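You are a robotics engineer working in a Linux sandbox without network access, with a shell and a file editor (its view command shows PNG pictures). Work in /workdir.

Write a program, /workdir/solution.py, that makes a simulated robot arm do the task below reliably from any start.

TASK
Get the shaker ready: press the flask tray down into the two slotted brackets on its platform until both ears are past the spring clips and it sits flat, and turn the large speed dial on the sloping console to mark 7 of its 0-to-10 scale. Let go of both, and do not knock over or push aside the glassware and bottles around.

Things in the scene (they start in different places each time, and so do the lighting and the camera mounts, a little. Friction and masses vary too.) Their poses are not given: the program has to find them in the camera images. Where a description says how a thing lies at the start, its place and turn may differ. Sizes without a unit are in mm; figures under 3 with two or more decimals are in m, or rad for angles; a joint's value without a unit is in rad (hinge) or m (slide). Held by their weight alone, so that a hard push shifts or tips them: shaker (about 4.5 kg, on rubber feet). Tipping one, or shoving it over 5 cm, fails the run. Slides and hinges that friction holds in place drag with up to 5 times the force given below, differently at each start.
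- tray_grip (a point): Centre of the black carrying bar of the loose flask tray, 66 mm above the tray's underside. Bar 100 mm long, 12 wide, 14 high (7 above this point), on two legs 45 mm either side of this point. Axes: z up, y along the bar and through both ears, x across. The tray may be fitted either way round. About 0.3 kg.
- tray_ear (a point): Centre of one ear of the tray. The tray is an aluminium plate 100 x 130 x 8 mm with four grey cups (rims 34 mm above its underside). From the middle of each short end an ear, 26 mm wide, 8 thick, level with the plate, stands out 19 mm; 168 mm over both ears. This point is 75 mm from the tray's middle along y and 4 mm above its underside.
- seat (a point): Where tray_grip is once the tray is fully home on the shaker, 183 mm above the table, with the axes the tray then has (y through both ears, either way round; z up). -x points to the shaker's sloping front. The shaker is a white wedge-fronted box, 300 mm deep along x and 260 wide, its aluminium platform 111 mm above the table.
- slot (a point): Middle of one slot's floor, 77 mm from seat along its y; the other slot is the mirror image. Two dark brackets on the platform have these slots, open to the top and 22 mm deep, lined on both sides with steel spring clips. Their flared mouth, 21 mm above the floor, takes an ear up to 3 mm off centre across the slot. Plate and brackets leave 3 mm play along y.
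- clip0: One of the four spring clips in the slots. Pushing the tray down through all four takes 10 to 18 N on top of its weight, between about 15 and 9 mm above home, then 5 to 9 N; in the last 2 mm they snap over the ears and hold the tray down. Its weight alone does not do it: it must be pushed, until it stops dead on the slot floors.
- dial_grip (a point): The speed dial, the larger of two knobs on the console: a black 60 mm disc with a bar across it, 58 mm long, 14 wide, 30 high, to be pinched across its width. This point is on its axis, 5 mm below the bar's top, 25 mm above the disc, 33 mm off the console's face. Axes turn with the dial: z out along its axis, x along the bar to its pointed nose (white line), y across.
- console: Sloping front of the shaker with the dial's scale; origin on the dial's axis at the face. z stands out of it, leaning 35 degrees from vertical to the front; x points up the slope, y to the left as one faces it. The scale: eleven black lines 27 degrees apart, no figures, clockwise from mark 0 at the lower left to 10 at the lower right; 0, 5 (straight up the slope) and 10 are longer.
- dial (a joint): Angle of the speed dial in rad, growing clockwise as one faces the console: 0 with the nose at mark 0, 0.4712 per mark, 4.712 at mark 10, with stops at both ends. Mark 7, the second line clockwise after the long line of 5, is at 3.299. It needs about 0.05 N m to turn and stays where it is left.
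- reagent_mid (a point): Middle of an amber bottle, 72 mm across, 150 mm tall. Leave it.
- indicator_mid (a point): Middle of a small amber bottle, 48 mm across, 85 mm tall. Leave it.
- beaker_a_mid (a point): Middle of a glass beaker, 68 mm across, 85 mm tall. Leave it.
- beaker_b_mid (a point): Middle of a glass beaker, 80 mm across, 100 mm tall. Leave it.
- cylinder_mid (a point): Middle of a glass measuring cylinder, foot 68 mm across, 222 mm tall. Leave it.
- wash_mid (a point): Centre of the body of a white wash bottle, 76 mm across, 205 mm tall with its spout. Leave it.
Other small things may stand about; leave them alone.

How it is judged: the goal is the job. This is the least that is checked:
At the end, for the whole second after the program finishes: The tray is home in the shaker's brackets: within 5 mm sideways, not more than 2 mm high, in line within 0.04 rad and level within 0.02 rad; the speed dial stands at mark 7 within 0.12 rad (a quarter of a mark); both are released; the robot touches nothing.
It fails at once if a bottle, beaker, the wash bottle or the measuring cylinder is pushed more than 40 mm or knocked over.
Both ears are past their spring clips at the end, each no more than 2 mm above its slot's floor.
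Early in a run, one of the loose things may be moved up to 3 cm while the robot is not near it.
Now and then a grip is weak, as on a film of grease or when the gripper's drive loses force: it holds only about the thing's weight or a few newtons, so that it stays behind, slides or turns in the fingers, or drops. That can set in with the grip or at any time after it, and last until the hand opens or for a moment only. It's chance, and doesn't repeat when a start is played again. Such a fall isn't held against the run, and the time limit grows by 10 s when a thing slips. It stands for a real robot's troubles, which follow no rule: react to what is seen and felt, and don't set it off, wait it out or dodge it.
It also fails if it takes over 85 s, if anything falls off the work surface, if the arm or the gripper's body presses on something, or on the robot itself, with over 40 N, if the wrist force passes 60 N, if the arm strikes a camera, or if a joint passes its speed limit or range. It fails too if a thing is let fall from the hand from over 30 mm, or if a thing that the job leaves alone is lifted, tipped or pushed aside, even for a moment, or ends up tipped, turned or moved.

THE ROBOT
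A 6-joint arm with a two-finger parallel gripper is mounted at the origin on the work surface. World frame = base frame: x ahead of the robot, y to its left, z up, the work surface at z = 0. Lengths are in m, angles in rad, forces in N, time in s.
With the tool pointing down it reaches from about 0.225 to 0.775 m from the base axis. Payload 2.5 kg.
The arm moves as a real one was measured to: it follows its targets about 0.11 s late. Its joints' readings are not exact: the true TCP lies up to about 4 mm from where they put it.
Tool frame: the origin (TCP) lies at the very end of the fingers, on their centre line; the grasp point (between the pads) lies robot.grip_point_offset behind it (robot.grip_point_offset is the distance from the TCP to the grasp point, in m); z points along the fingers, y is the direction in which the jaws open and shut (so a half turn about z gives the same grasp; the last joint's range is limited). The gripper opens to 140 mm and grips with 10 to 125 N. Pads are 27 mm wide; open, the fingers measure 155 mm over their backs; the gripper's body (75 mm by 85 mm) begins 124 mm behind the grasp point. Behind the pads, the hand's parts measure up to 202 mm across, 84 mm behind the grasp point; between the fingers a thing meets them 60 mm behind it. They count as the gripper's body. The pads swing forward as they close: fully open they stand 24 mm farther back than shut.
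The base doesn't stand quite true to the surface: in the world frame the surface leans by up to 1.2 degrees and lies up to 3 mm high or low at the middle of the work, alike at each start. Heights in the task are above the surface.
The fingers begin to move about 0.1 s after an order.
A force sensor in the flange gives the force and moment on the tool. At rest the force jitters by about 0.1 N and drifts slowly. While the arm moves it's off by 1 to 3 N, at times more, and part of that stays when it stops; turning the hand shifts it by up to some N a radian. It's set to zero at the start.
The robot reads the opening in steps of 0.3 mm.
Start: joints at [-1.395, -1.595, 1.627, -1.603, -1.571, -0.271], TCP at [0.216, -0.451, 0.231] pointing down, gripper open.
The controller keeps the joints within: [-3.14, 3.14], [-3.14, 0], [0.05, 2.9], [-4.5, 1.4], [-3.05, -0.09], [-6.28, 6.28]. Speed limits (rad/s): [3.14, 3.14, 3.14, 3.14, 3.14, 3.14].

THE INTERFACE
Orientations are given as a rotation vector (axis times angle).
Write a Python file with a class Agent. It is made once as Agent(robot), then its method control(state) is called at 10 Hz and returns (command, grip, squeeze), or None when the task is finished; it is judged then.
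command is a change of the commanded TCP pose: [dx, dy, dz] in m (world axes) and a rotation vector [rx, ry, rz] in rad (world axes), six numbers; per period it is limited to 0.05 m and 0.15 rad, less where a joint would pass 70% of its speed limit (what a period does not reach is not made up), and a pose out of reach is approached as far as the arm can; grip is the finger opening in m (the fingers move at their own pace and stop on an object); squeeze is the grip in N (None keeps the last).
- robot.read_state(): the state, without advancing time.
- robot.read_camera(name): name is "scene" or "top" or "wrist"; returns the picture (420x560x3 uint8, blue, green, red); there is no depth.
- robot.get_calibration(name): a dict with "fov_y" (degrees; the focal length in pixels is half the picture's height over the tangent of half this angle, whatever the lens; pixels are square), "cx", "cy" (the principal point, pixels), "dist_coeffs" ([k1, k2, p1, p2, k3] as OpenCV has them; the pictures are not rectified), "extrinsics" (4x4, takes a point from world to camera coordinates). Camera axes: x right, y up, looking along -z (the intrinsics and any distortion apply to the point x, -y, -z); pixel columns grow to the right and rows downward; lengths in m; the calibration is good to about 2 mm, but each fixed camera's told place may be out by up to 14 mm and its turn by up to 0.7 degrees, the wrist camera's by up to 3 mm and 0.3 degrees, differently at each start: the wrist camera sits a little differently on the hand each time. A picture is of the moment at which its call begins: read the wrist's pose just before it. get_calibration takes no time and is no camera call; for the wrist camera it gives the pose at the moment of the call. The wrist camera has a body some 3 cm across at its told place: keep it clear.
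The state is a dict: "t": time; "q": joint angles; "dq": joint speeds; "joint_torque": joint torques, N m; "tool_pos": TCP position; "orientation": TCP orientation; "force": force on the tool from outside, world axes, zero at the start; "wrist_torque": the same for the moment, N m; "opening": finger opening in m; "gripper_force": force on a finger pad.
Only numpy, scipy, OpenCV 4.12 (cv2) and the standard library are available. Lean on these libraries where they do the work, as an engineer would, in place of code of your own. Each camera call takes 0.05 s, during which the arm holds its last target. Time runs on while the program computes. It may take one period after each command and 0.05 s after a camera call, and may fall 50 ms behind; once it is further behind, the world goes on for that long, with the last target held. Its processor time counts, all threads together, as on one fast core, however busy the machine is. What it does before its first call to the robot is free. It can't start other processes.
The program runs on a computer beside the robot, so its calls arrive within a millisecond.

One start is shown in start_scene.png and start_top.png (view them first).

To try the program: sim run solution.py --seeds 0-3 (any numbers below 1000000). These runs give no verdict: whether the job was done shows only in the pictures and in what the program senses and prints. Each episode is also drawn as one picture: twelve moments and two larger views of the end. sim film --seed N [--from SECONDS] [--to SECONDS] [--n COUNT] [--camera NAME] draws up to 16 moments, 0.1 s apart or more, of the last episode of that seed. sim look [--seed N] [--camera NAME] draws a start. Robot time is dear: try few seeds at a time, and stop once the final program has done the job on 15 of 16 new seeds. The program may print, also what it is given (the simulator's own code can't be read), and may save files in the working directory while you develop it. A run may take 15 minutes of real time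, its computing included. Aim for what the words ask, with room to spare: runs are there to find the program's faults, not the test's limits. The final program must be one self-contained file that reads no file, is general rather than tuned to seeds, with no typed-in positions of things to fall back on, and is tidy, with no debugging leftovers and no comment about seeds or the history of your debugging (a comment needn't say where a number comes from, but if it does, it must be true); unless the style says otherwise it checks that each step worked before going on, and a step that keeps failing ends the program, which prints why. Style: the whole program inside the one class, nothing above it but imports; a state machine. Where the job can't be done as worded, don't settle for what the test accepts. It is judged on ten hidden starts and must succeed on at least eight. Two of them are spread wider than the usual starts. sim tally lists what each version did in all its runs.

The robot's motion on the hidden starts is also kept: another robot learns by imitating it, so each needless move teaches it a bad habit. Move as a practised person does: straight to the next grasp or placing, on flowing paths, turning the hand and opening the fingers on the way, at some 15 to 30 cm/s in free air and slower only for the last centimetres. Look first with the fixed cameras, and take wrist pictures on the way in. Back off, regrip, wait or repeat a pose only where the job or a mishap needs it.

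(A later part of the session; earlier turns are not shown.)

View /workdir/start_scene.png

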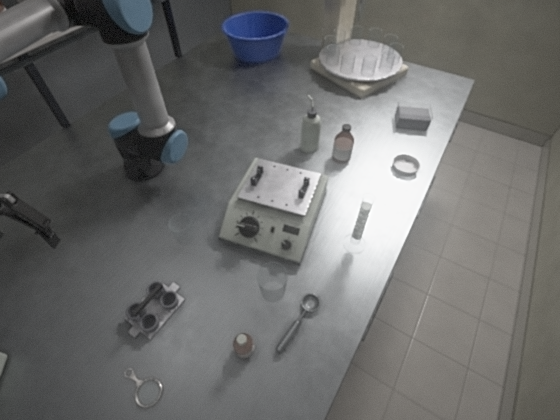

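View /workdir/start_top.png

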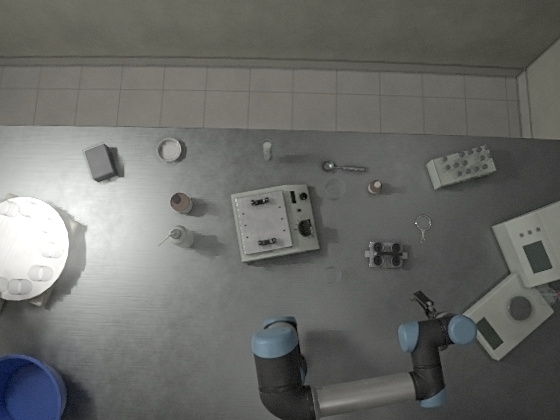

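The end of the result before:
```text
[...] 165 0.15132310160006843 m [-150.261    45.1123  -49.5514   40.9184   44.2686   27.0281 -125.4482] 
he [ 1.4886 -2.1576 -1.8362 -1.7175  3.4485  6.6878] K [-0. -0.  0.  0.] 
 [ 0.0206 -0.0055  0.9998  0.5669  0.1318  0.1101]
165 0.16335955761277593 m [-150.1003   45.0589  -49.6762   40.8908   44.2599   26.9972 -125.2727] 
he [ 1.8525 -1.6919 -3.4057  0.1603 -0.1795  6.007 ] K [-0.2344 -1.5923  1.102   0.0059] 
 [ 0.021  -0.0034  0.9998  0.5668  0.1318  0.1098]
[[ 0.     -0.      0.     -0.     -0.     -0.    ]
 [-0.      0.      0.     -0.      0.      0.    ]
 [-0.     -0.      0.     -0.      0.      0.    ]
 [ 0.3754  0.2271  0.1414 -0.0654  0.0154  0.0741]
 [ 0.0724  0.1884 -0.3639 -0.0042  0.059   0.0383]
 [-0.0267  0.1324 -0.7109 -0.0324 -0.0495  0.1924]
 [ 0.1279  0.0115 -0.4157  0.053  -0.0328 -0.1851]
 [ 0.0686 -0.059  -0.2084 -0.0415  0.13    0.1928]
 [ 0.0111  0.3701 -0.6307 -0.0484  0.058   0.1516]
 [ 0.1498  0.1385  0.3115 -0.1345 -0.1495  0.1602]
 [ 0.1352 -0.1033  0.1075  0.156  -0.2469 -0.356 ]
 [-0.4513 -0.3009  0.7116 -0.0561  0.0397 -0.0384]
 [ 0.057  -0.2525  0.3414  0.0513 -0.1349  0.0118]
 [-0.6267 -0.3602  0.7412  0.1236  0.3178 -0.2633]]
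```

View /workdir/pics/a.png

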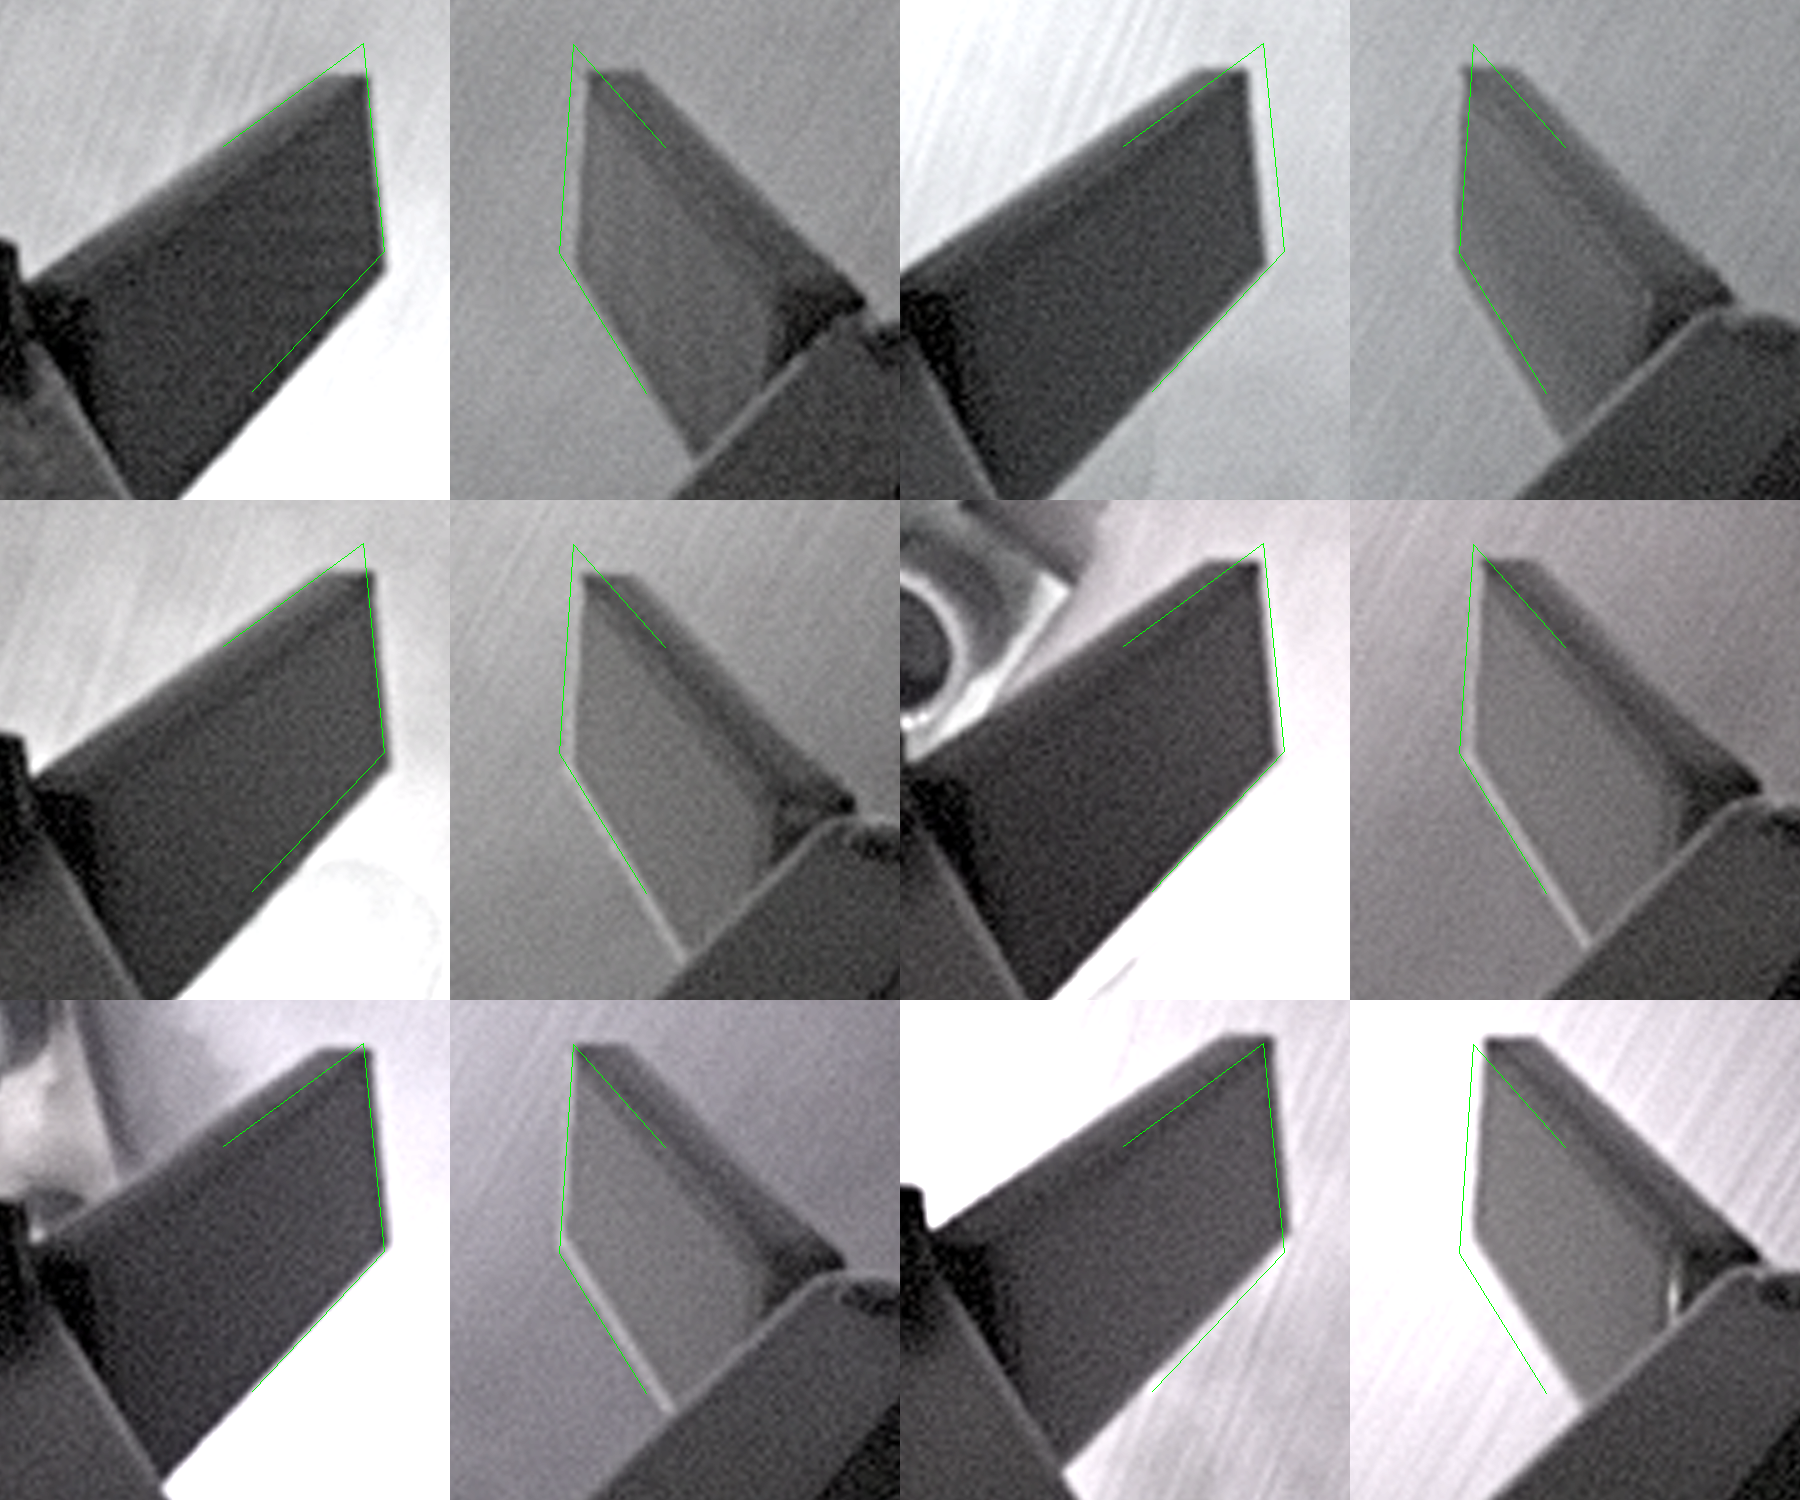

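```bash
cd /workdir; cat > dev/head.py <<'E'
from itertools import product
from types import SimpleNamespace

import cv2
import numpy as np
from scipy.interpolate import BSpline
from scipy.optimize import least_squares
from scipy.spatial.transform import Rotation


class Agent:
E
cat > dev/vision.py <<'E'
    # ------------------------------------------------------------------ poses

    @staticmethod
    def _pose(position=(0, 0, 0), rotvec=(0, 0, 0)):
        pose = np.eye(4)
        pose[:3, :3] = cv2.Rodrigues(np.array(rotvec, float))[0]
        pose[:3, 3] = position
        return pose

    @classmethod
    def _spin(cls, angle):
        return cls._pose(rotvec=(0, 0, angle))

    @staticmethod
    def _apply(pose, points):
        return points @ pose[:3, :3].T + pose[:3, 3]

    @staticmethod
    def _offset(base, pose):
        """Shift and rotation vector of pose, in the axes of base."""
        relative = np.linalg.inv(base) @ pose
        return relative[:3, 3], Rotation.from_matrix(relative[:3, :3]).as_rotvec()

    # ----------------------------------------------------------------- models
    # A model is a list of convex parts (corners, shade); later parts cover earlier ones.
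    # The sizes given to _box and _drum are in mm.

    @staticmethod
    def _box(xs, ys, zs):
        return np.array(list(product(xs, ys, zs))) / 1000

    @staticmethod
    def _drum(x, y, radius, zs):
        angles = np.linspace(0, 2 * np.pi, 32 if radius > 5 else 8, endpoint=False)
        return np.array([(x + radius * np.cos(a), y + radius * np.sin(a), z)
                         for a, z in product(angles, zs)]) / 1000

    def _model_tray(self):
        """The tray about tray_grip."""
        cups = list(product((-26, 26), (-36, 36)))
        parts = [(self._box((-13, 13), (-84, 84), (-58,)), self.METAL),
                 (self._box((-50, 50), (-65, 65), (-58,)), self.METAL)]
        parts += [(self._drum(x, y, 23, (-58, -32)), self.VAGUE) for x, y in cups]
        parts += [(self._drum(x, y, 18, (-32,)), self.DARK) for x, y in cups]
        parts += [(self._box((-6, 6), (y - 5, y + 5), (-58, -7)), self.VAGUE) for y in (-45, 45)]
        return parts + [(self._box((-6, 6), (-50, 50), (-7, 7)), self.DARK)]

    def _model_shaker(self):
        """The shaker about seat: the console's fittings, then the platform and its brackets."""
        fittings = []
        for mark in range(11):
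            outer, half = (44.5, 0.9) if mark % 5 else (51.5, 1.2)
            line = self._box((37, outer), (-half, half), (0,))
            fittings.append((self._apply(self._spin((5 - mark) * self.MARK), line), self.DARK))
        fittings += [(self._box((16.5, 37.5), (-149.3, -101.3), (0,)), self.DARK),    # display
                     (self._box((3, 19), (-76, -66), (0, 5)), self.DARK),             # switch
                     (self._drum(-20, -125, 14, (1, 16)), self.DARK),                 # small knob
                     (self._drum(0, 0, 32, (0, 3)), self.DARK),                       # dial
                     (self._drum(0, 0, 29, (8, 38)), self.VAGUE)]                     # its bar's sweep
        parts = [(self._apply(self.console, corners), shade) for corners, shade in fittings]
        parts.append((self._box((-88, 88), (-107, 107), (-72,)), self.METAL))
        parts += [(self._drum(x, y, 3.2, (-72,)), self.DARK)
                  for x, y in product((-70, 70), (-45, 0, 45))]
        for ys in ((-85.5, -68.5), (68.5, 85.5)):
            parts += [(self._box((-32, 32), ys, (-72, -66)), self.DARK),
                      (self._box((-20, -11), ys, (-66, -44)), self.VAGUE),
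                      (self._box((11, 20), ys, (-66, -44)), self.VAGUE),
                      (self._box((-32, -20), ys, (-72, -44)), self.DARK),
                      (self._box((20, 32), ys, (-72, -44)), self.DARK)]
        return parts

    def _model_hand(self, opening):
        """The pads and a generous hull of the linkage, in the tool frame."""
        gap = 500 * opening
        tip = -24 * (opening / 0.14) ** 2.5
        pads = [self._box((-13.5, 13.5), (side * gap, side * (gap + 7.5)), (tip, tip - 65))
                for side in (-1, 1)]
        links = [np.vstack([self._box((-20, 20), (side * (gap - 2), side * (gap + 42)), (tip - 52,)),
                            self._box((-25, 25), (side * 4, side * 85), (-140,))])
                 for side in (-1, 1)]
        body = self._box((-40, 40), (-45, 45), (-135, -150))
        return [(pad, self.DARK) for pad in pads] + [(part, self.VAGUE) for part in links + [body]]

    # ----------------------------------------------------------------- vision

    def _picture(self, name):
        """An undistorted grey picture, its 3x4 projection and where the hand leaves it clear."""
        state = self.robot.read_state()
        calibration = self.robot.get_calibration(name)
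        grey = cv2.cvtColor(self.robot.read_camera(name), cv2.COLOR_BGR2GRAY).astype(np.float32)
        focal = grey.shape[0] / 2 / np.tan(np.radians(calibration["fov_y"]) / 2)
        lens = np.array([[focal, 0, calibration["cx"]], [0, focal, calibration["cy"]], [0, 0, 1]])
        grey = cv2.undistort(grey, lens, np.asarray(calibration["dist_coeffs"]))
        view = lens @ np.diag([1, -1, -1]) @ np.asarray(calibration["extrinsics"])[:3]
        hand = self._pose(state["tool_pos"], state["orientation"])
        picture = SimpleNamespace(grey=cv2.GaussianBlur(grey, (0, 0), 0.6), view=view, hand=hand,
                                  clear=np.ones(grey.shape, np.uint8))
        if name != "wrist":
            return picture
        picture.view = view @ hand @ self.mount @ np.linalg.inv(hand)
        return self._without(picture, self._model_hand(state["opening"]), hand)

    def _without(self, picture, model, pose):
        """The picture with a thing that is in the way masked out."""
        covered = self._paint(model, picture.view @ pose, picture.grey.shape)[0] > 0
        clear = picture.clear & cv2.erode(np.uint8(~covered), np.ones((7, 7), np.uint8))
        return SimpleNamespace(**{**vars(picture), "clear": clear})

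    @classmethod
    def _project(cls, view, points):
        scaled = cls._apply(view, points)
        return scaled[..., :2] / np.maximum(scaled[..., 2:], 0.01)

    @staticmethod
    def _sample(image, pixels, mode=cv2.INTER_LINEAR):
        return cv2.remap(image, np.float32(pixels), None, mode)

    def _paint(self, model, view, shape):
        """An image of part numbers (0 for none), and each part's outline as 3D corners."""
        labels = np.zeros(shape, np.uint8)
        outlines = []
        for number, (corners, _) in enumerate(model, 1):
            pixels = self._project(view, corners)
            hull = cv2.convexHull(np.float32(pixels), returnPoints=False).ravel()
            cv2.fillConvexPoly(labels, np.int32(pixels[hull] * 16), number, shift=4)
            outlines.append(corners[hull])
        return labels, outlines

    def _search(self, picture, model, guesses, reach, cell):
        """Slide each guess (turns about one place) horizontally over the picture's dark spots.

        Returns (correlation, pose) for each, the best first."""
        size = max(np.linalg.norm(corners, axis=1).max() for corners, _ in model)
        half, span = int(size / cell), int(reach / cell)
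        x, y, z = guesses[0][:3, 3]

        def plan(radius):
            return picture.view @ np.array([[cell, 0, x - radius * cell], [0, cell, y - radius * cell],
                                            [0, 0, z], [0, 0, 1]])

        def from_above(image):
            return cv2.warpPerspective(image, plan(half + span), (2 * (half + span) + 1,) * 2,
                                       flags=cv2.INTER_LINEAR | cv2.WARP_INVERSE_MAP)

        light = np.log(from_above(picture.grey) + 10)
        window = np.ones((int(0.08 / cell) | 1,) * 2, np.uint8)
        darkness = np.minimum(cv2.morphologyEx(light, cv2.MORPH_BLACKHAT, window), 0.9)
        darkness = cv2.GaussianBlur(darkness * from_above(picture.clear), (0, 0), 1)
        found = []
        for guess in guesses:
            view = np.linalg.inv(plan(half)) @ picture.view @ guess
            labels = self._paint(model, view, (2 * half + 1,) * 2)[0]
            template = cv2.GaussianBlur(self._shades(model)[labels], (0, 0), 1)
            _, score, _, at = cv2.minMaxLoc(cv2.matchTemplate(darkness, template, cv2.TM_CCOEFF_NORMED))
            found.append((score, self._pose((*(np.array(at) - span) * cell, 0)) @ guess))
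        return sorted(found, key=lambda entry: -entry[0])

    @staticmethod
    def _shades(model):
        return np.float32([0] + [shade for _, shade in model])

    def _edges(self, picture, model, pose):
        """Points on the visible outlines, their outward image normals, and which bound a dark part."""
        view = picture.view @ pose
        labels, outlines = self._paint(model, view, picture.grey.shape)
        starts = np.vstack(outlines)
        ends = np.vstack([np.roll(outline, -1, axis=0) for outline in outlines])
        along = self._project(view, ends) - self._project(view, starts)
        lengths = np.linalg.norm(along, axis=1) + 1e-9
        counts = np.clip(np.round(lengths / 4), 1, 16).astype(int)
        side = np.repeat(np.arange(len(starts)), counts)
        share = (np.arange(len(side)) - (np.cumsum(counts) - counts)[side] + 0.5) / counts[side]
        points = starts[side] + share[:, None] * (ends - starts)[side]
        normals = (along[:, ::-1] * (1, -1) / lengths[:, None])[side]
        part = np.repeat(np.arange(1, len(model) + 1), [len(outline) for outline in outlines])[side]

        astride = self._project(view, points) + np.array([-0.5, 2])[:, None, None] * normals
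        inside, outside = self._sample(labels, astride, cv2.INTER_NEAREST)
        shades = self._shades(model)
        keep = (self._sample(picture.clear, astride, cv2.INTER_NEAREST).all(axis=0)
                & (inside <= part) & (outside < part)
                & (shades[part] != self.VAGUE) & (shades[outside] < shades[part]))
        return points[keep], normals[keep], shades[part][keep] == self.DARK

    def _find_steps(self, picture, pixels, normals, dark, reach):
        """How far along each normal the picture's edge lies, and whether there is one."""
        offsets = np.arange(-reach - 1, reach + 1.1, 0.5)
        profile = self._sample(picture.grey, pixels[:, None] + offsets[:, None] * normals[:, None])
        slope = profile[:, 2:] - profile[:, :-2]
        slope = np.where(dark[:, None], slope, np.abs(slope))
        before, middle, after = slope[:, :-2], slope[:, 1:-1], slope[:, 2:]
        offsets = offsets[2:-2]
        peaks = (middle > before) & (middle >= after) & (middle > 2 + 0.03 * profile[:, 2:-2])
        best = np.argmax(peaks * middle * np.exp(-(offsets / reach) ** 2), axis=1)
        at = np.arange(len(pixels)), best
        bend = np.minimum(before[at] - 2 * middle[at] + after[at], -1e-6)
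        return offsets[best] + 0.25 * np.clip((before[at] - after[at]) / bend, -1, 1), peaks[at]

    def _fit(self, picture, model, guess, spread, reaches=(7, 4, 2.5)):
        """Fit the model's outlines to the picture's edges, within spread (shifts, turns) of guess.

        Returns the pose and the share of the dark outlines that lie on an edge."""
        change = np.zeros(6)
        spread = np.asarray(spread)

        def posed(change):
            return guess @ self._pose(*np.split(change * spread, 2))

        def misfit(change):
            gaps = self._project(picture.view @ posed(change), points) - pixels
            return np.r_[((gaps * normals).sum(axis=1) - steps) * seen, np.tile(change / 4, 32)]

        for reach in reaches:
            points, normals, dark = self._edges(picture, model, posed(change))
            if dark.sum() < 30:
                return guess, 0.0
            pixels = self._project(picture.view @ posed(change), points)
            steps, seen = self._find_steps(picture, pixels, normals, dark, reach)
            result = least_squares(misfit, change, loss="soft_l1", f_scale=0.5, max_nfev=8)
            change = result.x
        on_edge = seen & (np.abs(result.fun[:len(seen)]) < 1.2)
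        return posed(change), on_edge[dark].mean()
E
cat > dev/off.py <<'E'
from u import *
import time,os
ns={}
if os.path.exists('solution.py'): exec(open('solution.py').read(),ns)
else: exec(open('dev/head.py').read()+'''
    METAL,VAGUE,DARK=.125,.5,1.
    MARK=.4712
    def __init__(self,robot):
        self.robot=robot;self.mount=np.eye(4);self.console=self._pose((-.15,.045,-.1217),(0,-np.radians(35),0))
        self.tray_model=self._model_tray();self.shaker_model=self._model_shaker()
'''+open('dev/vision.py').read(),ns)
Agent=ns['Agent'];cv2.setNumThreads(1)
class Fake:
    grip_point_offset=.0188
    st=load(0)['state']
    def read_state(s):return s.st
    def get_calibration(s,n):return s.c
    def read_camera(s,n):return s.im
def agent():return Agent(Fake())
def pic(A,n,im,c,st):
    A.robot.im,A.robot.c,A.robot.st=im,c,st;return A._picture(n)
def draw(A,p,items,k=2,crop=None,gain=1.3):
    b=cv2.cvtColor(cv2.convertScaleAbs(cv2.resize(p.grey,None,fx=k,fy=k,interpolation=cv2.INTER_CUBIC),alpha=gain),8)
    b[cv2.resize(p.clear,None,fx=k,fy=k)==0,0]=110
    for m,T,*q in items:
        P,n,d=A._edges(q[0] if q else p,m,T)
        for u,dd in zip((A._project(p.view@T,P)+.5)*k-.5,d):cv2.circle(b,tuple(np.int32(u*16)),12,(0,255,0) if dd else (0,0,255),-1,shift=4)
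    if crop: b=cv2.getRectSubPix(b,crop,tuple(A._project(p.view@T,P).mean(0)*k))
    return b
def vec(T):return np.r_[T[:3,3]*1e3,T[:2,2]*1e3,np.degrees(np.arctan2(T[1,0],T[0,0]))].round(1)
E
cat > dev/t1.py <<'E'
from off import *
L=[]
for i in range(12):
    d=load(i);A=agent()
    for n in('top','scene'):
      p=pic(A,n,*d[n],d['state']);it=[]
      for m,z,N in((A.shaker_model,.183,36),(A.tray_model,.066,18)):
        t=time.time()
        f=A._search(p,m,[A._pose((.5,0,z),(0,0,np.radians(10*k))) for k in range(N)],.55,.005)
        oth=[s for s,T in f if np.linalg.norm(T[:3,3]-f[0][1][:3,3])>.04]+[0]
        g=A._search(p,m,[f[0][1]@A._spin(a) for a in np.radians(np.arange(-12,13,3))],.03,.003)
        t1=time.time();T,s=A._fit(p,m,g[0][1],[.01,.01,1e-4,1e-4,1e-4,.1],(3,2));it.append((m,T))
        print(i,n,'%.2f other %.2f fine %.2f sup %.2f'%(f[0][0],oth[0],g[0][0],s),vec(T),'%.2f %.3f'%(t1-t,time.time()-t1))
    p=pic(A,'wrist',*d['wrist'],d['state']);p.clear[:]=1
    T,s=A._fit(p,A._model_hand(.14),p.hand,[.003]*3+[.004]*3,(10,5,2.5));print('   hand',s,np.r_[A._offset(p.hand,T)]*1e3)
E
python3 dev/t1.py
```

```text
0 top 0.59 other 0.53 fine 0.60 sup 0.90 [575.6 134.  183.    0.   -0.   80.3] 0.11 0.017
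0 top 0.93 other 0.73 fine 0.92 sup 0.93 [ 541.5 -284.7   66.     0.     0.    27.4] 0.04 0.009
0 scene 0.56 other 0.55 fine 0.55 sup 0.13 [-15.3 145.1 183.    0.   -0.   57.8] 0.09 0.009
0 scene 1.00 other 1.00 fine 0.00 sup 0.00 [ 900. -580.   66.    0.    0.   -2.] 0.04 0.001
   hand 0.926829268292683 [-3.7114  1.2188 -2.3973  0.8203  0.7532 -1.799 ]
1 top 0.59 other 0.54 fine 0.56 sup 0.24 [ -86.4   -9.8  183.     0.     0.  -158.8] 0.09 0.009
1 top 0.89 other 0.74 fine 0.87 sup 0.94 [ 594.8 -235.6   66.    -0.    -0.    11.4] 0.04 0.008
1 scene 0.57 other 0.56 fine 0.52 sup 0.05 [ 93.6 -12.  183.   -0.   -0.    8.9] 0.09 0.009
1 scene 1.00 other 1.00 fine 0.00 sup 0.00 [ 990. -520.   66.    0.    0.   58.] 0.03 0.001
   hand 0.9473684210526315 [-3.2068 -1.559  -1.6817  0.271   0.6946 -0.5796]
2 top 0.56 other 0.49 fine 0.62 sup 0.96 [589.3 139.9 183.    0.   -0.   83.9] 0.08 0.010
2 top 0.92 other 0.79 fine 0.91 sup 0.90 [ 596.4 -260.2   66.    -0.    -0.    78.8] 0.03 0.008
2 scene 0.55 other 0.53 fine 0.47 sup 0.13 [ 12.3  41.3 183.   -0.    0.  123.9] 0.09 0.010
2 scene 1.00 other 1.00 fine 0.00 sup 0.00 [ 925. -570.   66.    0.    0.   -2.] 0.03 0.001
   hand 0.9743589743589743 [-4.0145  1.0776 -0.8832 -0.8825  0.6271  1.4784]
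3 top 0.47 other 0.46 fine 0.44 sup 0.23 [519.2 374.2 183.    0.   -0.  100. ] 0.08 0.009
3 top 0.90 other 0.71 fine 0.89 sup 1.00 [ 457.1 -250.6   66.     0.    -0.   166.7] 0.03 0.007
3 scene 0.55 other 0.54 fine 0.53 sup 0.20 [ 26.3 130.5 183.   -0.    0.   55.6] 0.08 0.010
3 scene 1.00 other 1.00 fine 0.00 sup 0.00 [ 935. -570.   66.    0.    0.   48.] 0.04 0.001
   hand 0.8947368421052632 [-1.9054  0.4606 -2.7906 -0.4406  0.7226  0.7373]
4 top 0.60 other 0.48 fine 0.64 sup 0.93 [618.9 142.7 183.    0.   -0.   82.9] 0.08 0.008
4 top 0.93 other 0.73 fine 0.91 sup 0.92 [ 435.  -235.    66.     0.     0.    33.9] 0.03 0.007
4 scene 0.57 other 0.53 fine 0.54 sup 0.18 [-10.8 140.2 183.   -0.   -0.   55.5] 0.08 0.008
4 scene 1.00 other 1.00 fine 0.00 sup 0.00 [ 970. -505.   66.    0.    0.   -2.] 0.03 0.001
   hand 0.8823529411764706 [-1.3925  0.589   0.7493  0.1288  0.7376 -0.6106]
5 top 0.60 other 0.56 fine 0.55 sup 0.21 [ -85.6  -16.1  183.     0.     0.  -166.3] 0.08 0.009
5 top 0.92 other 0.81 fine 0.91 sup 0.97 [ 561.5 -332.5   66.     0.    -0.   164.2] 0.03 0.007
5 scene 0.64 other 0.58 fine 0.66 sup 0.89 [475.3 177.  183.    0.   -0.   92.1] 0.08 0.008
5 scene 1.00 other 0.92 fine 0.00 sup 0.00 [ 955. -555.   66.    0.    0.  -12.] 0.03 0.001
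   hand 0.8823529411764706 [ 0.3059  1.1243 -0.0144 -0.3873  0.3914  0.6558]
6 top 0.56 other 0.52 fine 0.50 sup 0.15 [   3.2    7.   183.    -0.    -0.  -175.3] 0.08 0.008
6 top 0.94 other 0.71 fine 0.93 sup 0.88 [ 498.  -215.4   66.     0.    -0.   133.4] 0.03 0.009
6 scene 0.52 other 0.52 fine 0.42 sup 0.14 [ 24.1  37.4 183.    0.    0.  137.5] 0.08 0.008
6 scene 1.00 other 1.00 fine 0.00 sup 0.00 [1015. -500.   66.    0.    0.  -12.] 0.03 0.001
   hand 1.0 [-2.3187  1.2122 -3.3531  1.4515  0.7247 -2.7854]
7 top 0.56 other 0.51 fine 0.59 sup 0.98 [598.6 135.1 183.    0.   -0.   89.8] 0.08 0.009
7 top 0.92 other 0.67 fine 0.90 sup 0.99 [ 576.7 -275.7   66.     0.    -0.   168.4] 0.03 0.008
7 scene 0.60 other 0.52 fine 0.56 sup 0.17 [ -1.6 160.5 183.    0.   -0.   49.6] 0.08 0.009
7 scene 1.00 other 1.00 fine 0.00 sup 0.00 [ 985. -525.   66.    0.    0.   -2.] 0.03 0.001
   hand 0.8974358974358975 [-2.1483 -0.0518 -2.3385  0.1465  0.6455 -0.4253]
8 top 0.54 other 0.49 fine 0.56 sup 0.94 [628.3 140.  183.    0.   -0.  111.5] 0.08 0.010
8 top 0.93 other 0.74 fine 0.92 sup 0.94 [ 412.9 -217.5   66.     0.    -0.   143.4] 0.03 0.007
8 scene 0.54 other 0.54 fine 0.45 sup 0.13 [ 42.3 128.9 183.   -0.   -0.   58.5] 0.08 0.010
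8 scene 1.00 other 1.00 fine 0.00 sup 0.00 [ 940. -560.   66.    0.    0.  -12.] 0.03 0.001
   hand 0.8421052631578947 [-3.1118 -0.2768 -1.8054  0.6184  1.0108 -0.954 ]
9 top 0.54 other 0.50 fine 0.50 sup 0.26 [ -73.2   -8.8  183.     0.     0.  -165. ] 0.08 0.009
9 top 0.91 other 0.73 fine 0.90 sup 0.99 [ 556.4 -246.8   66.    -0.    -0.   156. ] 0.03 0.007
9 scene 0.57 other 0.48 fine 0.44 sup 0.16 [  1.2  45.8 183.    0.    0.  104.4] 0.08 0.008
9 scene 1.00 other 1.00 fine 0.00 sup 0.00 [ 980. -505.   66.    0.    0.   -2.] 0.03 0.001
   hand 0.9444444444444444 [-1.6467  1.7798 -1.7726 -0.002   0.5608 -0.0117]
10 top 0.60 other 0.50 fine 0.64 sup 0.89 [568.4 141.4 183.    0.   -0.   85.9] 0.08 0.009
10 top 0.90 other 0.77 fine 0.88 sup 0.97 [ 570.1 -222.    66.     0.    -0.    34.1] 0.03 0.008
10 scene 0.58 other 0.53 fine 0.54 sup 0.15 [  2.8 148.2 183.    0.   -0.   62.2] 0.09 0.008
10 scene 1.00 other 1.00 fine 0.00 sup 0.00 [ 975. -530.   66.    0.    0.  -12.] 0.03 0.001
   hand 0.9166666666666666 [-3.7015 -1.4097 -0.161   0.0307  0.6922 -0.4414]
11 top 0.48 other 0.47 fine 0.45 sup 0.12 [ -79.7   -2.4  183.     0.     0.  -170.8] 0.08 0.008
11 top 0.94 other 0.82 fine 0.94 sup 0.90 [ 444.5 -425.2   66.    -0.    -0.    55.4] 0.03 0.007
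11 scene 0.58 other 0.53 fine 0.56 sup 0.20 [ 74.2 -23.9 183.    0.    0.    8.8] 0.09 0.009
11 scene 1.00 other 1.00 fine 0.00 sup 0.00 [ 895. -570.   66.    0.    0.  -12.] 0.03 0.001
   hand 0.9487179487179487 [-4.1545  1.6979 -0.2576 -0.5185  0.6896  0.6517]
```

```bash
cd /workdir; python3 - <<'E'
s=open('dev/vision.py').read()
s=s.replace('''        darkness = np.minimum(cv2.morphologyEx(light, cv2.MORPH_BLACKHAT, window), 0.9)
''','''        darkness = np.minimum(cv2.morphologyEx(light, cv2.MORPH_BLACKHAT, window) / 0.8, 1)
''')
s=s.replace('''            _, score, _, at = cv2.minMaxLoc(cv2.matchTemplate(darkness, template, cv2.TM_CCOEFF_NORMED))
''','''            footprint = cv2.fillConvexPoly(np.zeros_like(template),
                                           cv2.convexHull(cv2.findNonZero(labels)), 1)
            error, _, at, _ = cv2.minMaxLoc(cv2.matchTemplate(darkness, template, cv2.TM_SQDIFF,
                                                              mask=footprint))
            score = 1 - error / np.sum(template ** 2)
''').replace("Returns (correlation, pose)","Returns (score, pose)")
s=s.replace('''        def misfit(change):
            gaps = self._project(picture.view @ posed(change), points) - pixels
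            return np.r_[((gaps * normals).sum(axis=1) - steps) * seen, np.tile(change / 4, 32)]
''','''        def gaps(change):
            moved = self._project(picture.view @ posed(change), points) - pixels
            return (moved * normals).sum(axis=1) - steps

        def misfit(change):
            gap = gaps(change)[seen]
            return np.r_[gap / np.hypot(1, 3 * gap / reach) ** 0.7, change]
''').replace('''            result = least_squares(misfit, change, loss="soft_l1", f_scale=0.5, max_nfev=8)
            change = result.x
        on_edge = seen & (np.abs(result.fun[:len(seen)]) < 1.2)
''','''            change = least_squares(misfit, change, max_nfev=10, ftol=1e-3).x
        on_edge = seen & (np.abs(gaps(change)) < 1.2)
''')
s+='''
    def _locate(self, picture, model, guesses, reach, spread):
        """Search about the guesses and return the first match that the edges bear out, or None."""
        tried = []
        for score, pose in self._search(picture, model, guesses, reach, 0.005):
            if score < 0.25 or len(tried) == 3:
                break
            if any(np.linalg.norm(pose - other) < 0.4 for other in tried):
                continue
            tried.append(pose)
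            turns = [self._turned(pose, angle) for angle in np.radians((-6, -3, 0, 3, 6))]
            pose = self._search(picture, model, turns, 0.015, 0.0025)[0][1]
            pose, support = self._fit(picture, model, pose, spread)
            if support > self.SUPPORT:
                return pose
        return None

    def _turned(self, pose, angle):
        """The pose turned in place about the vertical."""
        turned = self._spin(angle) @ pose
        turned[:3, 3] = pose[:3, 3]
        return turned

    def _track(self, picture, model, pose, spread):
        """A thing's pose in a wrist picture, from where it was last seen; None if it isn't there."""
        fitted, support = self._fit(picture, model, pose, spread)
        if support > self.SUPPORT + 0.1:
            return fitted
        turns = [self._turned(pose, angle) for angle in np.radians((-10, 0, 10))]
        return self._locate(picture, model, turns, 0.08, spread)

    def _read_dial(self, picture):
        """The dial's angle from the white line on its bar, or None if the line doesn't show."""
        angles = np.arange(-0.2, 10 * self.MARK + 0.2, 0.01)
        strip = np.linspace(0.009, 0.026, 12) + 1j * np.array([[-0.004], [0], [0.004]])
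        spots = np.exp(1j * (5 * self.MARK - angles))[:, None] * strip.ravel()
        points = np.stack([spots.real, spots.imag, np.full(spots.shape, self.DIAL_TOP)], axis=-1)
        pixels = self._project(picture.view @ self.seat @ self.console, points)
        light = np.log(self._sample(picture.grey, pixels) + 10).reshape(len(angles), *strip.shape)
        ridge = light[:, 1] - np.maximum(light[:, 0], light[:, 2])
        score = np.sort(ridge, axis=1)[:, :9].mean(axis=1)
        best = np.argmax(score)
        near = np.abs(angles - angles[best]) < 0.3
        if score[best] < max(0.08, 2 * score[~near].max()):
            return None
        return np.average(angles, weights=near * np.maximum(score - score[best] / 2, 0))
'''
open('dev/vision.py','w').write(s)
s=open('dev/off.py').read().replace('.125,.5,1.','.125,.875,1.;SUPPORT=.6;DIAL_TOP=.038');open('dev/off.py','w').write(s)
E
python3 dev/t1.py | grep -v hand
cat > dev/t2.py <<'E'
from off import *
S=pickle.load(open('data/survey0.pkl','rb'));A=agent();L=[]
seat=pose(.5756,.134,.183,1.4);tray=pose(.5415,-.2847,.066,.478)
for i,s in enumerate(S):
    p=pic(A,'wrist',*s);it=[];t=time.time()
    a=A._track(p,A.shaker_model,seat,[.01,.01,.004,.02,.02,.05]);b=A._track(p,A.tray_model,tray,[.01,.01,.004,.02,.02,.05]);t=time.time()-t
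    if a is not None:A.seat=a;it.append((A.shaker_model,a));print(i,'S',vec(a),A._fit(p,A.shaker_model,a,[.001]*6)[1],A._read_dial(p),t)
    if b is not None:it.append((A.tray_model,b));print(i,'T',vec(b),A._fit(p,A.tray_model,b,[.001]*6)[1])
    if i in(1,3,6,13):L.append(draw(A,p,it))
cv2.imwrite('pics/a.png',grid(L,2))
E
python3 dev/t2.py
```

View /workdir/pics/a.png

```text
0 top 0.85 other 0.51 fine 0.85 sup 0.90 [575.7 133.7 183.    0.   -0.   80.3] 0.22 0.008
0 top 0.90 other 0.70 fine 0.86 sup 0.95 [ 541.4 -284.7   66.     0.     0.    27.3] 0.16 0.005
0 scene 0.69 other 0.60 fine 0.73 sup 0.72 [559.2 139.8 183.    0.   -0.   80. ] 0.21 0.010
0 scene 0.78 other 0.75 fine 0.79 sup 0.99 [ 525.9 -285.    66.     0.    -0.    27.5] 0.18 0.006
1 top 0.78 other 0.49 fine 0.82 sup 0.86 [579.9 260.5 183.    0.   -0.  118.1] 0.22 0.007
1 top 0.86 other 0.61 fine 0.83 sup 0.93 [ 594.8 -235.4   66.    -0.    -0.    11.5] 0.15 0.006
1 scene 0.68 other 0.57 fine 0.72 sup 0.70 [597.  232.6 183.    0.   -0.  118.3] 0.20 0.007
1 scene 0.87 other 0.00 fine 0.88 sup 0.82 [ 615.5 -263.6   66.    -0.     0.    11.6] 0.16 0.007
2 top 0.80 other 0.58 fine 0.84 sup 0.96 [589.4 140.  183.    0.   -0.   83.8] 0.22 0.007
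2 top 0.89 other 0.67 fine 0.87 sup 0.92 [ 596.5 -260.1   66.    -0.    -0.    78.7] 0.15 0.006
2 scene 0.76 other 0.63 fine 0.79 sup 0.97 [569.  145.4 183.    0.   -0.   83.9] 0.20 0.007
2 scene 0.87 other 0.75 fine 0.87 sup 0.91 [ 578.4 -253.7   66.    -0.    -0.    78.9] 0.16 0.006
3 top 0.78 other 0.56 fine 0.78 sup 0.90 [549.4 231.  183.    0.   -0.  103.4] 0.20 0.006
3 top 0.79 other 0.75 fine 0.76 sup 1.00 [ 457.2 -250.7   66.     0.    -0.   166.7] 0.16 0.006
3 scene 0.68 other 0.60 fine 0.66 sup 0.93 [549.7 238.5 183.   -0.    0.  103.7] 0.21 0.007
3 scene 0.77 other 0.74 fine 0.78 sup 0.93 [ 459.7 -237.5   66.    -0.     0.   166.8] 0.16 0.007
4 top 0.83 other 0.57 fine 0.85 sup 0.95 [619.  142.7 183.    0.   -0.   82.9] 0.21 0.007
4 top 0.91 other 0.76 fine 0.90 sup 0.89 [ 434.8 -234.8   66.     0.     0.    34. ] 0.16 0.006
4 scene 0.70 other 0.62 fine 0.76 sup 0.92 [619.5 146.6 183.    0.   -0.   83.4] 0.21 0.006
4 scene 0.80 other 0.72 fine 0.79 sup 0.89 [ 436.5 -238.1   66.     0.    -0.    34.6] 0.16 0.006
5 top 0.81 other 0.55 fine 0.82 sup 0.93 [479.  182.7 183.    0.   -0.   91.1] 0.21 0.007
5 top 0.90 other 0.65 fine 0.88 sup 0.96 [ 561.6 -332.8   66.     0.    -0.   163.9] 0.16 0.006
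5 scene 0.79 other 0.55 fine 0.79 sup 0.92 [475.2 177.3 183.    0.   -0.   92.1] 0.20 0.008
5 scene 0.89 other 0.78 fine 0.90 sup 0.89 [ 566.7 -339.3   66.     0.     0.   164.2] 0.15 0.006
6 top 0.74 other 0.55 fine 0.80 sup 0.93 [465.5 253.  183.    0.   -0.   95.7] 0.20 0.007
6 top 0.88 other 0.88 fine 0.81 sup 0.30 [ -53.4 -567.3   66.    -0.     0.    14.7] 0.15 0.007
6 scene 0.61 other 0.57 fine 0.63 sup 0.60 [468.5 266.9 183.    0.   -0.   95.4] 0.20 0.008
6 scene 0.93 other 0.73 fine 0.93 sup 0.79 [ 501.  -203.5   66.     0.    -0.   132.3] 0.16 0.006
7 top 0.82 other 0.52 fine 0.82 sup 0.98 [598.6 135.  183.    0.   -0.   89.8] 0.21 0.007
7 top 0.83 other 0.76 fine 0.81 sup 0.99 [ 576.8 -275.8   66.     0.    -0.   168.4] 0.17 0.006
7 scene 0.68 other 0.63 fine 0.73 sup 0.79 [590.7 143.7 183.    0.   -0.   88.4] 0.22 0.007
7 scene 0.81 other 0.69 fine 0.84 sup 0.94 [ 562.2 -268.1   66.     0.    -0.   167.1] 0.16 0.006
8 top 0.84 other 0.52 fine 0.83 sup 0.93 [628.3 139.9 183.    0.   -0.  111.5] 0.20 0.007
8 top 0.91 other 0.70 fine 0.90 sup 0.93 [ 413.1 -217.2   66.     0.    -0.   143.5] 0.16 0.006
8 scene 0.58 other 0.54 fine 0.65 sup 0.35 [645.8 134.7 183.    0.    0.  -69. ] 0.20 0.005
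8 scene 0.76 other 0.71 fine 0.76 sup 0.46 [408.5 515.7  66.   -0.   -0.   26.4] 0.15 0.010
9 top 0.81 other 0.51 fine 0.80 sup 0.93 [445.3 279.2 183.    0.   -0.  110.9] 0.20 0.006
9 top 0.82 other 0.69 fine 0.80 sup 1.00 [ 556.5 -246.9   66.    -0.    -0.   156.1] 0.15 0.005
9 scene 0.75 other 0.62 fine 0.71 sup 0.84 [417.4 284.5 183.    0.   -0.  111.7] 0.20 0.008
9 scene 0.81 other 0.75 fine 0.81 sup 1.00 [ 535.9 -245.1   66.    -0.     0.   156.5] 0.16 0.007
10 top 0.74 other 0.52 fine 0.81 sup 0.88 [568.5 141.1 183.    0.   -0.   85.9] 0.20 0.006
10 top 0.83 other 0.66 fine 0.81 sup 0.97 [ 570.1 -222.    66.     0.    -0.    34.1] 0.15 0.006
10 scene 0.65 other 0.63 fine 0.64 sup 0.16 [599.8 334.4 183.   -0.   -0.  -83.2] 0.20 0.011
10 scene 0.81 other 0.00 fine 0.80 sup 0.95 [ 579.7 -219.2   66.     0.     0.    34.4] 0.15 0.006
11 top 0.82 other 0.54 fine 0.79 sup 0.92 [497.3 290.9 183.    0.   -0.   81.3] 0.20 0.006
11 top 0.92 other 0.73 fine 0.91 sup 0.88 [ 444.9 -425.2   66.    -0.    -0.    55.6] 0.16 0.006
11 scene 0.75 other 0.58 fine 0.73 sup 0.87 [505.9 279.5 183.    0.    0.   81.5] 0.20 0.008
11 scene 0.88 other 0.75 fine 0.90 sup 0.81 [ 453.6 -433.6   66.     0.     0.    55.8] 0.15 0.006
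0 T [ 535.5 -285.    63.     9.9   -4.3   28.1] 0.9485294117647058
1 T [ 535.7 -285.    62.1   12.6    2.3   27.9] 0.9122807017543859
2 T [ 543.7 -273.8   62.5   17.4   -3.4   28.2] 0.9452054794520548
3 S [562.8 131.  184.1  14.8 -27.2  81.1] 0.8860759493670886 1.3766091827748814 0.07788872718811035
3 T [ 543.4 -272.9   61.4    8.8    4.3   28.3] 0.9044117647058824
4 S [564.4 130.7 182.1  25.  -25.1  81.3] 0.9433962264150944 1.3359075862475702 0.07720398902893066
4 T [ 544.2 -274.5   58.7    9.4    0.8   28.4] 0.8870967741935484
5 S [564.8 130.8 182.4  18.8 -22.6  81.2] 0.934010152284264 1.2792919514081063 0.07771110534667969
5 T [ 546.  -272.9   62.1   12.1   -8.8   28.4] 0.8395061728395061
6 S [565.1 130.3 182.4  20.  -19.6  81.3] 0.882051282051282 1.2993119029883329 0.053450822830200195
7 S [564.6 130.9 181.   16.4 -14.8  81.2] 0.821969696969697 1.3071003788084072 0.09191775321960449
8 S [567.  133.2 180.9   6.1 -18.7  81.2] 0.8272727272727273 1.3201378138549082 0.016824960708618164
9 S [566.9 137.4 180.9   6.9  17.4  81. ] 0.9440559440559441 1.346769786993318 0.01277303695678711
10 S [566.1 134.2 183.6  22.5   8.5  81.6] 0.8407643312101911 1.3258579788188227 0.014514923095703125
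11 S [564.4 131.2 183.   20.1  -9.   81.4] 0.8547297297297297 1.3410026298040476 0.09536623954772949
12 S [566.3 129.9 180.6  24.   -7.9  81.4] 0.8557377049180328 1.3320053642344147 0.05084085464477539
```

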